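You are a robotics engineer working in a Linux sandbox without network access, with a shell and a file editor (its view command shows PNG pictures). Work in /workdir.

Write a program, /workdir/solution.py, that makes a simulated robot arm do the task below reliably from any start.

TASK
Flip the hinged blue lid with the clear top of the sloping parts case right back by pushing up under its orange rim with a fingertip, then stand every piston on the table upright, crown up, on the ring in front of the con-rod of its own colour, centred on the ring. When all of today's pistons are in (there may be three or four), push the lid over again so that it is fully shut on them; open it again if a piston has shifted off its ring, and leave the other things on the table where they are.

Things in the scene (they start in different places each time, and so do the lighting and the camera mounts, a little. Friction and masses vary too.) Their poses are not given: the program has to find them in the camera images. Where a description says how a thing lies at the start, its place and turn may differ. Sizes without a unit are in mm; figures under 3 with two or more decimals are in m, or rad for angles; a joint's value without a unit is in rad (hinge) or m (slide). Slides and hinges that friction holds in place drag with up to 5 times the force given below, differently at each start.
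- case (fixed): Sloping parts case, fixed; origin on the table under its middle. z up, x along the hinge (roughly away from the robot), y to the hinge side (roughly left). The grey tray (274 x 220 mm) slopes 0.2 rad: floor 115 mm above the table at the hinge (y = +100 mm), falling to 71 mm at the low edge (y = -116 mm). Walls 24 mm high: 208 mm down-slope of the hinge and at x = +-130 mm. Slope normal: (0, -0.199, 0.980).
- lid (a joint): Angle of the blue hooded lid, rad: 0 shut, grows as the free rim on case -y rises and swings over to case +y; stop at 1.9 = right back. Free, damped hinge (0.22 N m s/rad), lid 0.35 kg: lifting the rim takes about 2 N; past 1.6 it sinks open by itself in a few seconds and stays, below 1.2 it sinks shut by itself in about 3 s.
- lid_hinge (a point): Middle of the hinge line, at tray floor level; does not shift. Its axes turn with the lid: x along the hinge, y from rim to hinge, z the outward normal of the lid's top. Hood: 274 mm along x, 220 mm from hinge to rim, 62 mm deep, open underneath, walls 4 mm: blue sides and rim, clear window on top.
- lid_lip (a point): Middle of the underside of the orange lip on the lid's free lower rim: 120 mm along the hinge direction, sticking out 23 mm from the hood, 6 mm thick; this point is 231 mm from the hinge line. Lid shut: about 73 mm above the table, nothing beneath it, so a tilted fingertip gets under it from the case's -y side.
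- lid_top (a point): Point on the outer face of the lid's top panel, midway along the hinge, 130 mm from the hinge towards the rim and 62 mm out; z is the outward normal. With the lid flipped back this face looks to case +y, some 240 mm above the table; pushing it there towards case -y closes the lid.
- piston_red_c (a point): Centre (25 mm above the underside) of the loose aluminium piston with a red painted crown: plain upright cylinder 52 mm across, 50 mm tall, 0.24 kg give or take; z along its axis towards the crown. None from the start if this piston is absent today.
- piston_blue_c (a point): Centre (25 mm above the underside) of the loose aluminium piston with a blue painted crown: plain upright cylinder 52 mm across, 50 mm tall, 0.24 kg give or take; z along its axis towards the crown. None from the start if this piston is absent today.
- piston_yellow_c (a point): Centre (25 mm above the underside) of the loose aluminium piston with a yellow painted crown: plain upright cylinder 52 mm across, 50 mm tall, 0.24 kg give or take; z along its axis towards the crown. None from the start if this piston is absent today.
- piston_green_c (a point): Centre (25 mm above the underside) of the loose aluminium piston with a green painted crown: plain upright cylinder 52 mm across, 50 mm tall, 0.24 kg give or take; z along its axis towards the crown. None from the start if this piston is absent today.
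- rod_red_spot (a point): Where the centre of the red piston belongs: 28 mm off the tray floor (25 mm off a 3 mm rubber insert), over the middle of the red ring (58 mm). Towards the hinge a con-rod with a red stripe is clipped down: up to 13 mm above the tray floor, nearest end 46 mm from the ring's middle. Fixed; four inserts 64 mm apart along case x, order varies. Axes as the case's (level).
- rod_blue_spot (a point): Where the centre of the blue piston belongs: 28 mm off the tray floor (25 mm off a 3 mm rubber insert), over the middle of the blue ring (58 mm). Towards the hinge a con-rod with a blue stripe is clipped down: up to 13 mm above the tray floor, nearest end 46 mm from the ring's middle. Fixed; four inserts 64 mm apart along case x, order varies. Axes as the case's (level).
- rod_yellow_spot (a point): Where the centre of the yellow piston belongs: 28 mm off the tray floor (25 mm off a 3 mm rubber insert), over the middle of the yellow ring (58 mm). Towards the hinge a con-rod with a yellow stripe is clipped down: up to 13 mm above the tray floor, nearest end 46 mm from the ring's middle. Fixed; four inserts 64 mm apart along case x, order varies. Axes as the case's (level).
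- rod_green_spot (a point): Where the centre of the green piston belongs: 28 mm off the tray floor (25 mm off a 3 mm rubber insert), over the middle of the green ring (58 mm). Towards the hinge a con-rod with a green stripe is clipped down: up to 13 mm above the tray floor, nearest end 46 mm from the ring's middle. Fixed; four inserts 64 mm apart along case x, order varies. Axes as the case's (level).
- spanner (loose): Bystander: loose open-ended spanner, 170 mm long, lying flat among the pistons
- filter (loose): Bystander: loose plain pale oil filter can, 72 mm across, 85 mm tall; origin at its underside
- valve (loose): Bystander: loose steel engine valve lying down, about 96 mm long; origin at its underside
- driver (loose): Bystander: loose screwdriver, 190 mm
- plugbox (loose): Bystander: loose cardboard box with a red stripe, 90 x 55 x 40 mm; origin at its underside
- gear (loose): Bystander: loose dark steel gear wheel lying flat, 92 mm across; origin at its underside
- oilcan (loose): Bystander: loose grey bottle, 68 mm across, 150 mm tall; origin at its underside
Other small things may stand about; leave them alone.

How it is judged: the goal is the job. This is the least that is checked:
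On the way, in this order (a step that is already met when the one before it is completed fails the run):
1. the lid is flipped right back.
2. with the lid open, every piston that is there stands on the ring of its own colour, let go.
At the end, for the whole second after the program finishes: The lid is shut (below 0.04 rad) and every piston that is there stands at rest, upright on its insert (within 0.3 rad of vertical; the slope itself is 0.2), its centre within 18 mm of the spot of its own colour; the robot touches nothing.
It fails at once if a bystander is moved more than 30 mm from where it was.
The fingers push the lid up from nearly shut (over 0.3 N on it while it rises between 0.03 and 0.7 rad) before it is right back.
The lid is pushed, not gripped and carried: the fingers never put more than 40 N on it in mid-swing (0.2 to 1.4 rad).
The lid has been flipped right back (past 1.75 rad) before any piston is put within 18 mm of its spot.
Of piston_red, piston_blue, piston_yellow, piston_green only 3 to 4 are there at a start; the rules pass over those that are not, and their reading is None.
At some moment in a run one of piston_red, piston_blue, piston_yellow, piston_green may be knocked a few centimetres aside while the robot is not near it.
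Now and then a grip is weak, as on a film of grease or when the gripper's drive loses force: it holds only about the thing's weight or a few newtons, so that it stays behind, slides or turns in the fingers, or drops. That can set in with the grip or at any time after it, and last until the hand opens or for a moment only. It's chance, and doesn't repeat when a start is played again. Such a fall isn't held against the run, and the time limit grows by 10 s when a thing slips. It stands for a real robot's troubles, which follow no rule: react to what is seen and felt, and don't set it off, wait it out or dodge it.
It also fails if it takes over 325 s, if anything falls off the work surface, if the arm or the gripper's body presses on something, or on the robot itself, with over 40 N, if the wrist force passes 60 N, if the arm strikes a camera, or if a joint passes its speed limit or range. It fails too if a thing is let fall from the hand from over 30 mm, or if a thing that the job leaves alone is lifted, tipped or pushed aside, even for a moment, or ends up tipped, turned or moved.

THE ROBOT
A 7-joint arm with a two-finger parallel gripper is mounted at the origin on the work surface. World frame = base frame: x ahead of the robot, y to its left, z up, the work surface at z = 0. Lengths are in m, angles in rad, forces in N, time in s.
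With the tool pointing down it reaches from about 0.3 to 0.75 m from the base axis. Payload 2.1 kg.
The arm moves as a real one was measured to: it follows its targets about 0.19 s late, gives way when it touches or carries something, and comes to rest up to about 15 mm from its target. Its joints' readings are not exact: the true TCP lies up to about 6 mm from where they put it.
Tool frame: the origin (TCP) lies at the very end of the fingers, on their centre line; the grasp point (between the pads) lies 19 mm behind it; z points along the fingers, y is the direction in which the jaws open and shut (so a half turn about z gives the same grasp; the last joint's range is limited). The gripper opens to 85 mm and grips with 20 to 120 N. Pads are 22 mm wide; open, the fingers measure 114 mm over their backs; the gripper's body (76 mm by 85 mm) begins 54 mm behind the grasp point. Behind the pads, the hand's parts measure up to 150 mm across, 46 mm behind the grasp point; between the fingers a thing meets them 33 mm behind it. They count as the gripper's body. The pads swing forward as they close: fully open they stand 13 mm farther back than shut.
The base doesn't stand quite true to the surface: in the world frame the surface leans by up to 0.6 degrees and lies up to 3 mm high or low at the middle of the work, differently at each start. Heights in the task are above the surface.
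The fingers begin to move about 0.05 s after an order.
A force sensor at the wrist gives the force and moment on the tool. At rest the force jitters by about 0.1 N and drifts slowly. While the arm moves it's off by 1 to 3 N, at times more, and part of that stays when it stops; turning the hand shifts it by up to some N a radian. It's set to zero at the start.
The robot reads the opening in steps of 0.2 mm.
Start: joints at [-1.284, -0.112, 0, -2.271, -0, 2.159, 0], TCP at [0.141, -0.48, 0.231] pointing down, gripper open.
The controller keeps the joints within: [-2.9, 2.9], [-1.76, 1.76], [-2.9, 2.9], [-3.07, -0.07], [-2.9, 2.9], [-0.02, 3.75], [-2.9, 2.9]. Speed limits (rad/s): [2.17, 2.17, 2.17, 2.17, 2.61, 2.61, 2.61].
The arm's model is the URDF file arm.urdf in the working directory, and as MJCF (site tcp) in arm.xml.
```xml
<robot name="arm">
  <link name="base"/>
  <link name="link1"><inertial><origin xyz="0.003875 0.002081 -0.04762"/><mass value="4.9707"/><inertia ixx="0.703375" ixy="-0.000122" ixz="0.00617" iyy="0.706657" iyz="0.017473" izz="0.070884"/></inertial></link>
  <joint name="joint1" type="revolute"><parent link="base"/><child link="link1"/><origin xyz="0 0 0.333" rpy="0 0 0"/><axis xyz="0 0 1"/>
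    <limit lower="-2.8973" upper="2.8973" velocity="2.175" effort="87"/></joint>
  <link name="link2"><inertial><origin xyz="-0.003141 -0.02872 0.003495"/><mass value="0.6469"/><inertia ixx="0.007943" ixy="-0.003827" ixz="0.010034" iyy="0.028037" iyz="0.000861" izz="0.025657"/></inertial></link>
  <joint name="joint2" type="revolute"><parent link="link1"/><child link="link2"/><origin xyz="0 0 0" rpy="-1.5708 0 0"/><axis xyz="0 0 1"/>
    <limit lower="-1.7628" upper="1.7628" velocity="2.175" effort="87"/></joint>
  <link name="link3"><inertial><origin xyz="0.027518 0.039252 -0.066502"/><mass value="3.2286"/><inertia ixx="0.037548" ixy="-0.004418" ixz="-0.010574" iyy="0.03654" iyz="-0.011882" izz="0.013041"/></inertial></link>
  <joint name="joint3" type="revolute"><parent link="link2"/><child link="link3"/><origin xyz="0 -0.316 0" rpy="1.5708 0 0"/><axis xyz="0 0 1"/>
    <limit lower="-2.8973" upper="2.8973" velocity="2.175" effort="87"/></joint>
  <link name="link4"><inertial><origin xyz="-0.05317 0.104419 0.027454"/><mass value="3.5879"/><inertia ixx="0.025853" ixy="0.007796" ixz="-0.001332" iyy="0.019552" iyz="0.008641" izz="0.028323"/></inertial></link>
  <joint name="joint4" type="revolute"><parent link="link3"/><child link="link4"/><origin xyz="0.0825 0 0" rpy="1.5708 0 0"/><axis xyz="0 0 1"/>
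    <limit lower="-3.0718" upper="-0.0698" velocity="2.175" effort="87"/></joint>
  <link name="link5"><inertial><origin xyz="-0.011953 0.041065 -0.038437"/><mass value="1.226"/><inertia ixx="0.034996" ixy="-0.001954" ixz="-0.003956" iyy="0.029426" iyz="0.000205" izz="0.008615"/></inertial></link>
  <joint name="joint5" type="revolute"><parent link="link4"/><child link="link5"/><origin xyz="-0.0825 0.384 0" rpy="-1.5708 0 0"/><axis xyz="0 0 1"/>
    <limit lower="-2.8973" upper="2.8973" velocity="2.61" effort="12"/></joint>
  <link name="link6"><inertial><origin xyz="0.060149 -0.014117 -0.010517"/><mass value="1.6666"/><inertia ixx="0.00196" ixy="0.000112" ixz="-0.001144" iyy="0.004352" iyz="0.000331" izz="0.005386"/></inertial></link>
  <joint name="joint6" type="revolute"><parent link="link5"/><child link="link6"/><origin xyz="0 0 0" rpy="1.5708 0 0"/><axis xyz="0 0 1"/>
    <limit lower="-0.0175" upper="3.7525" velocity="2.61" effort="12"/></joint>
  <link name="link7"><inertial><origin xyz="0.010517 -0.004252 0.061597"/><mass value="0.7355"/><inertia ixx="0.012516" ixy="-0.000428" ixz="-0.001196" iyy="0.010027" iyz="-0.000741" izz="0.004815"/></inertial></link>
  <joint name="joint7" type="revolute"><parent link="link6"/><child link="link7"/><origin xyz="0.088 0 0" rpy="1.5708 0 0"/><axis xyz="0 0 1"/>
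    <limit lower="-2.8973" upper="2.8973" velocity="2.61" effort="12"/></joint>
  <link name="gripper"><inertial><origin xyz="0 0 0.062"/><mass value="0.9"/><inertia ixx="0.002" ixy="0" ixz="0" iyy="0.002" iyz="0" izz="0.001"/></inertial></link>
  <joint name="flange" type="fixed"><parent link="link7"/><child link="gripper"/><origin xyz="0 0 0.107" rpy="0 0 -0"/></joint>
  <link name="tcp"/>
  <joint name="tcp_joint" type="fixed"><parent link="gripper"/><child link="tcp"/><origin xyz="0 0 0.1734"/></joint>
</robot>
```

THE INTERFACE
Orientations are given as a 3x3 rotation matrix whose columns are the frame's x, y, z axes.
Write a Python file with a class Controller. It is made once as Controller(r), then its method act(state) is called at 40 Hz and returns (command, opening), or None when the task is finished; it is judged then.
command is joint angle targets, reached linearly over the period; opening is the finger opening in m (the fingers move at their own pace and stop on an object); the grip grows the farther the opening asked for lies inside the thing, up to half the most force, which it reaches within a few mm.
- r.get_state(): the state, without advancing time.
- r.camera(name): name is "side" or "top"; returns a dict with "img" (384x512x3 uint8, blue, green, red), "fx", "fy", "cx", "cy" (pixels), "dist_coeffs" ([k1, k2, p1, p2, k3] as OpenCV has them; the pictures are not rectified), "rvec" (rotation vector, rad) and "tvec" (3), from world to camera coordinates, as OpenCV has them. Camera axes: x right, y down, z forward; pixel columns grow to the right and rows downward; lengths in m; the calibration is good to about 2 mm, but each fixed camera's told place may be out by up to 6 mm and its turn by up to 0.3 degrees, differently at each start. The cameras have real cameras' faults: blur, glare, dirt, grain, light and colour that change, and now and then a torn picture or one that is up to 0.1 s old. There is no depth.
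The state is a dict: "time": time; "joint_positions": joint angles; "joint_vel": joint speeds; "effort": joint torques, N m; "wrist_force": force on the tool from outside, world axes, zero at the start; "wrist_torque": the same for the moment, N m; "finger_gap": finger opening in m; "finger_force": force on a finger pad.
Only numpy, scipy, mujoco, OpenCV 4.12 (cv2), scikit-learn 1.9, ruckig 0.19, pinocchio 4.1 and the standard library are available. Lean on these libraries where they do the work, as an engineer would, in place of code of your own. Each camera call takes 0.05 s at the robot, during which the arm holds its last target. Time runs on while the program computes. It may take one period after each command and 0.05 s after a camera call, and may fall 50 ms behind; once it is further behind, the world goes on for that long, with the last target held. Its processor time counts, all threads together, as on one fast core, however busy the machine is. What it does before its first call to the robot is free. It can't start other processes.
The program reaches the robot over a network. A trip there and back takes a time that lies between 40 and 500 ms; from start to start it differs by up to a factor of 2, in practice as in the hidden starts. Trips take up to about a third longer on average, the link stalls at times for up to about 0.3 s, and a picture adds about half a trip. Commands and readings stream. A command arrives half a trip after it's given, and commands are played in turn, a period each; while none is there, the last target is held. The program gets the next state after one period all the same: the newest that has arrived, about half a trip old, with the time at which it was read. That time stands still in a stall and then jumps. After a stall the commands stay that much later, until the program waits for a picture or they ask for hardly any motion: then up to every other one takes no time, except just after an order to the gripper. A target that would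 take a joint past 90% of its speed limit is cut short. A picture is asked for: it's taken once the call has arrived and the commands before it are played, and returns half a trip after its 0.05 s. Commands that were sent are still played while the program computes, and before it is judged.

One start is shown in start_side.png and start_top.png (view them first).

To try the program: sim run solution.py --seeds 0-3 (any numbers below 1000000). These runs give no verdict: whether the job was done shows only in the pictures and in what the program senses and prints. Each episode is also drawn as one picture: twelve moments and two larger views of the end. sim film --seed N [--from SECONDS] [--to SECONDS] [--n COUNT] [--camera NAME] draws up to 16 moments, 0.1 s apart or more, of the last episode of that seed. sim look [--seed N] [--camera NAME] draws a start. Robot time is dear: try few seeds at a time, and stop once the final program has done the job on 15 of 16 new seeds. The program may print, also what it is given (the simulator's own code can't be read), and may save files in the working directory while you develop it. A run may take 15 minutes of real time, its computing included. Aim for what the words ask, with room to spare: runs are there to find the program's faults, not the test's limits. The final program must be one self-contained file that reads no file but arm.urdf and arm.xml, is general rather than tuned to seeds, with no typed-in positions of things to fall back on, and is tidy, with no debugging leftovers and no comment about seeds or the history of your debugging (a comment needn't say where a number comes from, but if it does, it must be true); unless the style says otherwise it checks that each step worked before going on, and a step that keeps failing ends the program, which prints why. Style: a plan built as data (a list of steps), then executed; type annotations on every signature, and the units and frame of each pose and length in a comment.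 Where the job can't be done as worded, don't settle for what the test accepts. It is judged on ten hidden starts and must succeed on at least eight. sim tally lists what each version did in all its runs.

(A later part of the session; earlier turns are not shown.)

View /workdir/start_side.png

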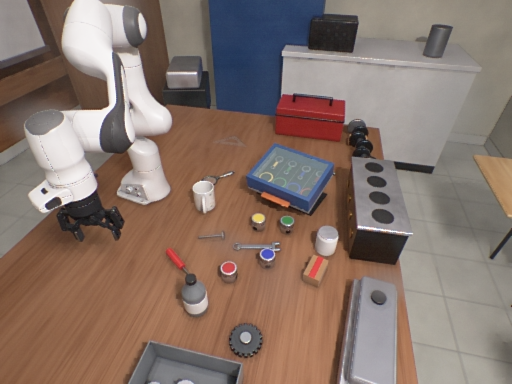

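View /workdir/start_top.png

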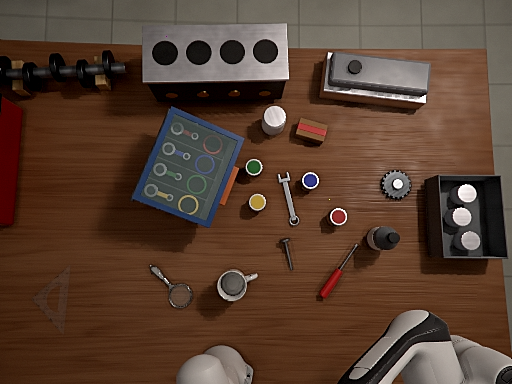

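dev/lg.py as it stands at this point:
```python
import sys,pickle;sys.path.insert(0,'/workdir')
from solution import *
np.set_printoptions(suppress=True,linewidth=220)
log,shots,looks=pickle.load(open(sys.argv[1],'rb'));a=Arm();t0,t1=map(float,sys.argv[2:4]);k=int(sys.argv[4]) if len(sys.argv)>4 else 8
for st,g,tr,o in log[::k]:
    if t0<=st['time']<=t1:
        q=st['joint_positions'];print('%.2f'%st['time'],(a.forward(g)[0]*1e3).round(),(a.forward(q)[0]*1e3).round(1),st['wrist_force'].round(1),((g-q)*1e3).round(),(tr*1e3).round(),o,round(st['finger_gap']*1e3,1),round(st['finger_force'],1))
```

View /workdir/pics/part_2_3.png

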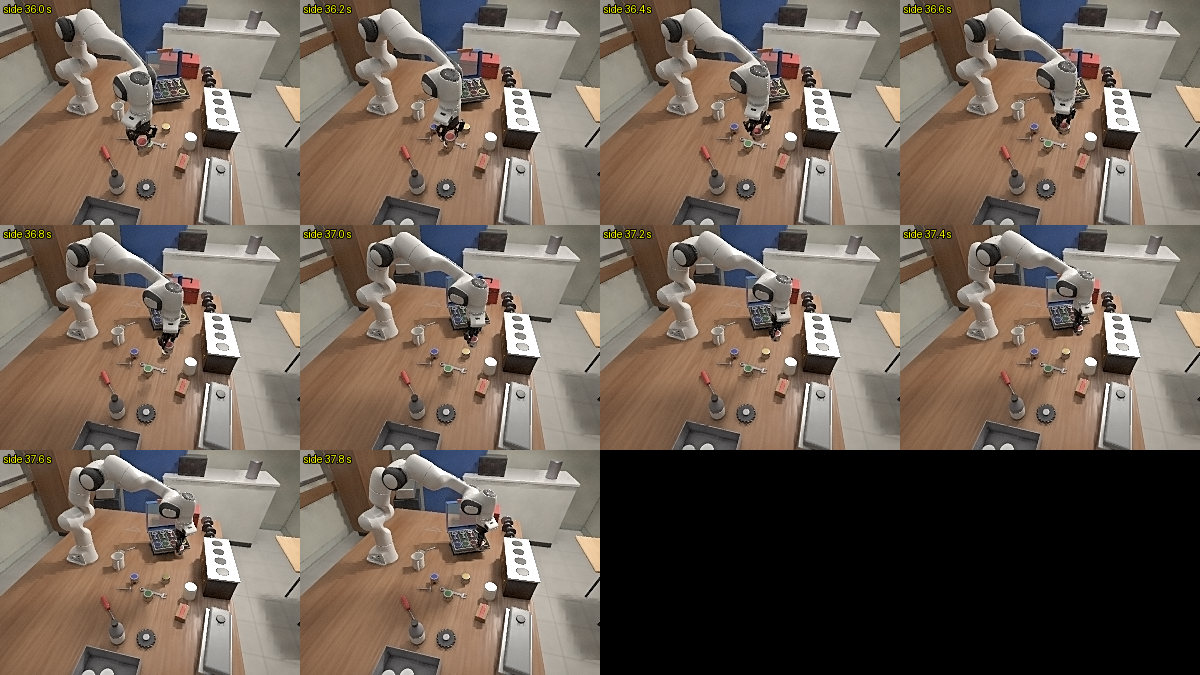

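```bash
cd /workdir; sim film --seed 3 --from 34.3 --to 36.4 --n 8 --camera side; python dev/lg.py dev/runs/*2923.pkl 33.8 36.8 8 | cut -c1-90; python -c "
import cv2;i=cv2.imread('pics/part_3_3.png');import numpy as np
T=[i[y*225+100:y*225+200,x*300+100:x*300+200] for y in range(2) for x in range(4)];cv2.imwrite('/tmp/a.png',cv2.resize(np.vstack([np.hstack(T[:4]),np.hstack(T[4:])]),None,fx=4,fy=4,interpolation=cv2.INTER_CUBIC))"
```

View /tmp/a.png

```text
picture: /workdir/pics/part_3_3.png
33.96 [ 487. -434.   93.] [ 489.4 -434.2   50.3] [ 0.2 -0.3 -3.9] [ -3. -76.  -0.   1. -22
34.17 [ 487. -434.  123.] [ 489.6 -434.5   85.4] [ 0.6 -0.6 -3.6] [ -4. -61.   2.  11. -21
34.37 [ 487. -434.  153.] [ 489.  -434.6  118. ] [-0.4 -0.7 -3.2] [ -6. -49.   6.  22. -19
34.57 [ 487. -434.  178.] [ 488.6 -434.3  147.4] [ 0.5 -0.7 -3.7] [ -8. -37.   7.  28. -16
34.77 [ 487. -434.  189.] [ 488.6 -434.1  175.2] [-0.5  0.4 -2.6] [ -5. -15.   5.  17.  -9
34.97 [ 487. -434.  190.] [ 488.3 -433.9  192.1] [ 0.3  0.  -2. ] [-3.  5.  3.  3. -5. -7.
35.16 [ 487. -434.  190.] [ 487.8 -433.5  194. ] [-0.5 -0.1 -2.9] [-2.  7.  2.  2. -4. -1.
35.36 [ 487. -433.  190.] [ 487.7 -433.3  194. ] [-0.2 -0.3 -3.1] [-1.  7.  2.  2. -4. -0.
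35.56 [ 496. -423.  190.] [ 487.4 -433.2  193.9] [-0.3 -0.3 -2.9] [  3.   7.  18.   3.  -3
35.77 [ 517. -397.  190.] [ 491.2 -428.1  193.5] [-0.4 -1.3 -2.6] [ 16.   8.  46.   7.  -3
35.97 [ 543. -359.  190.] [ 508.6 -406.   192.6] [-0.9 -1.  -2.2] [ 29.  10.  60.  12.  -3
36.17 [ 568. -318.  190.] [ 536.6 -367.6  190.9] [-0.1  0.  -3.4] [ 34.   9.  57.  14.  -2
36.37 [ 591. -272.  190.] [ 563.8 -325.   189.6] [ 0.7  0.  -2.7] [ 39.   6.  52.  11.  -0
36.55 [ 611. -223.  190.] [ 585.2 -284.5  189.7] [-0.3 -0.2 -3.1] [ 50.   6.  52.   9.   1
36.77 [ 627. -171.  190.] [ 607.4 -232.5  190. ] [-0.3 -0.7 -2.9] [ 54.   6.  44.   7.   4
```

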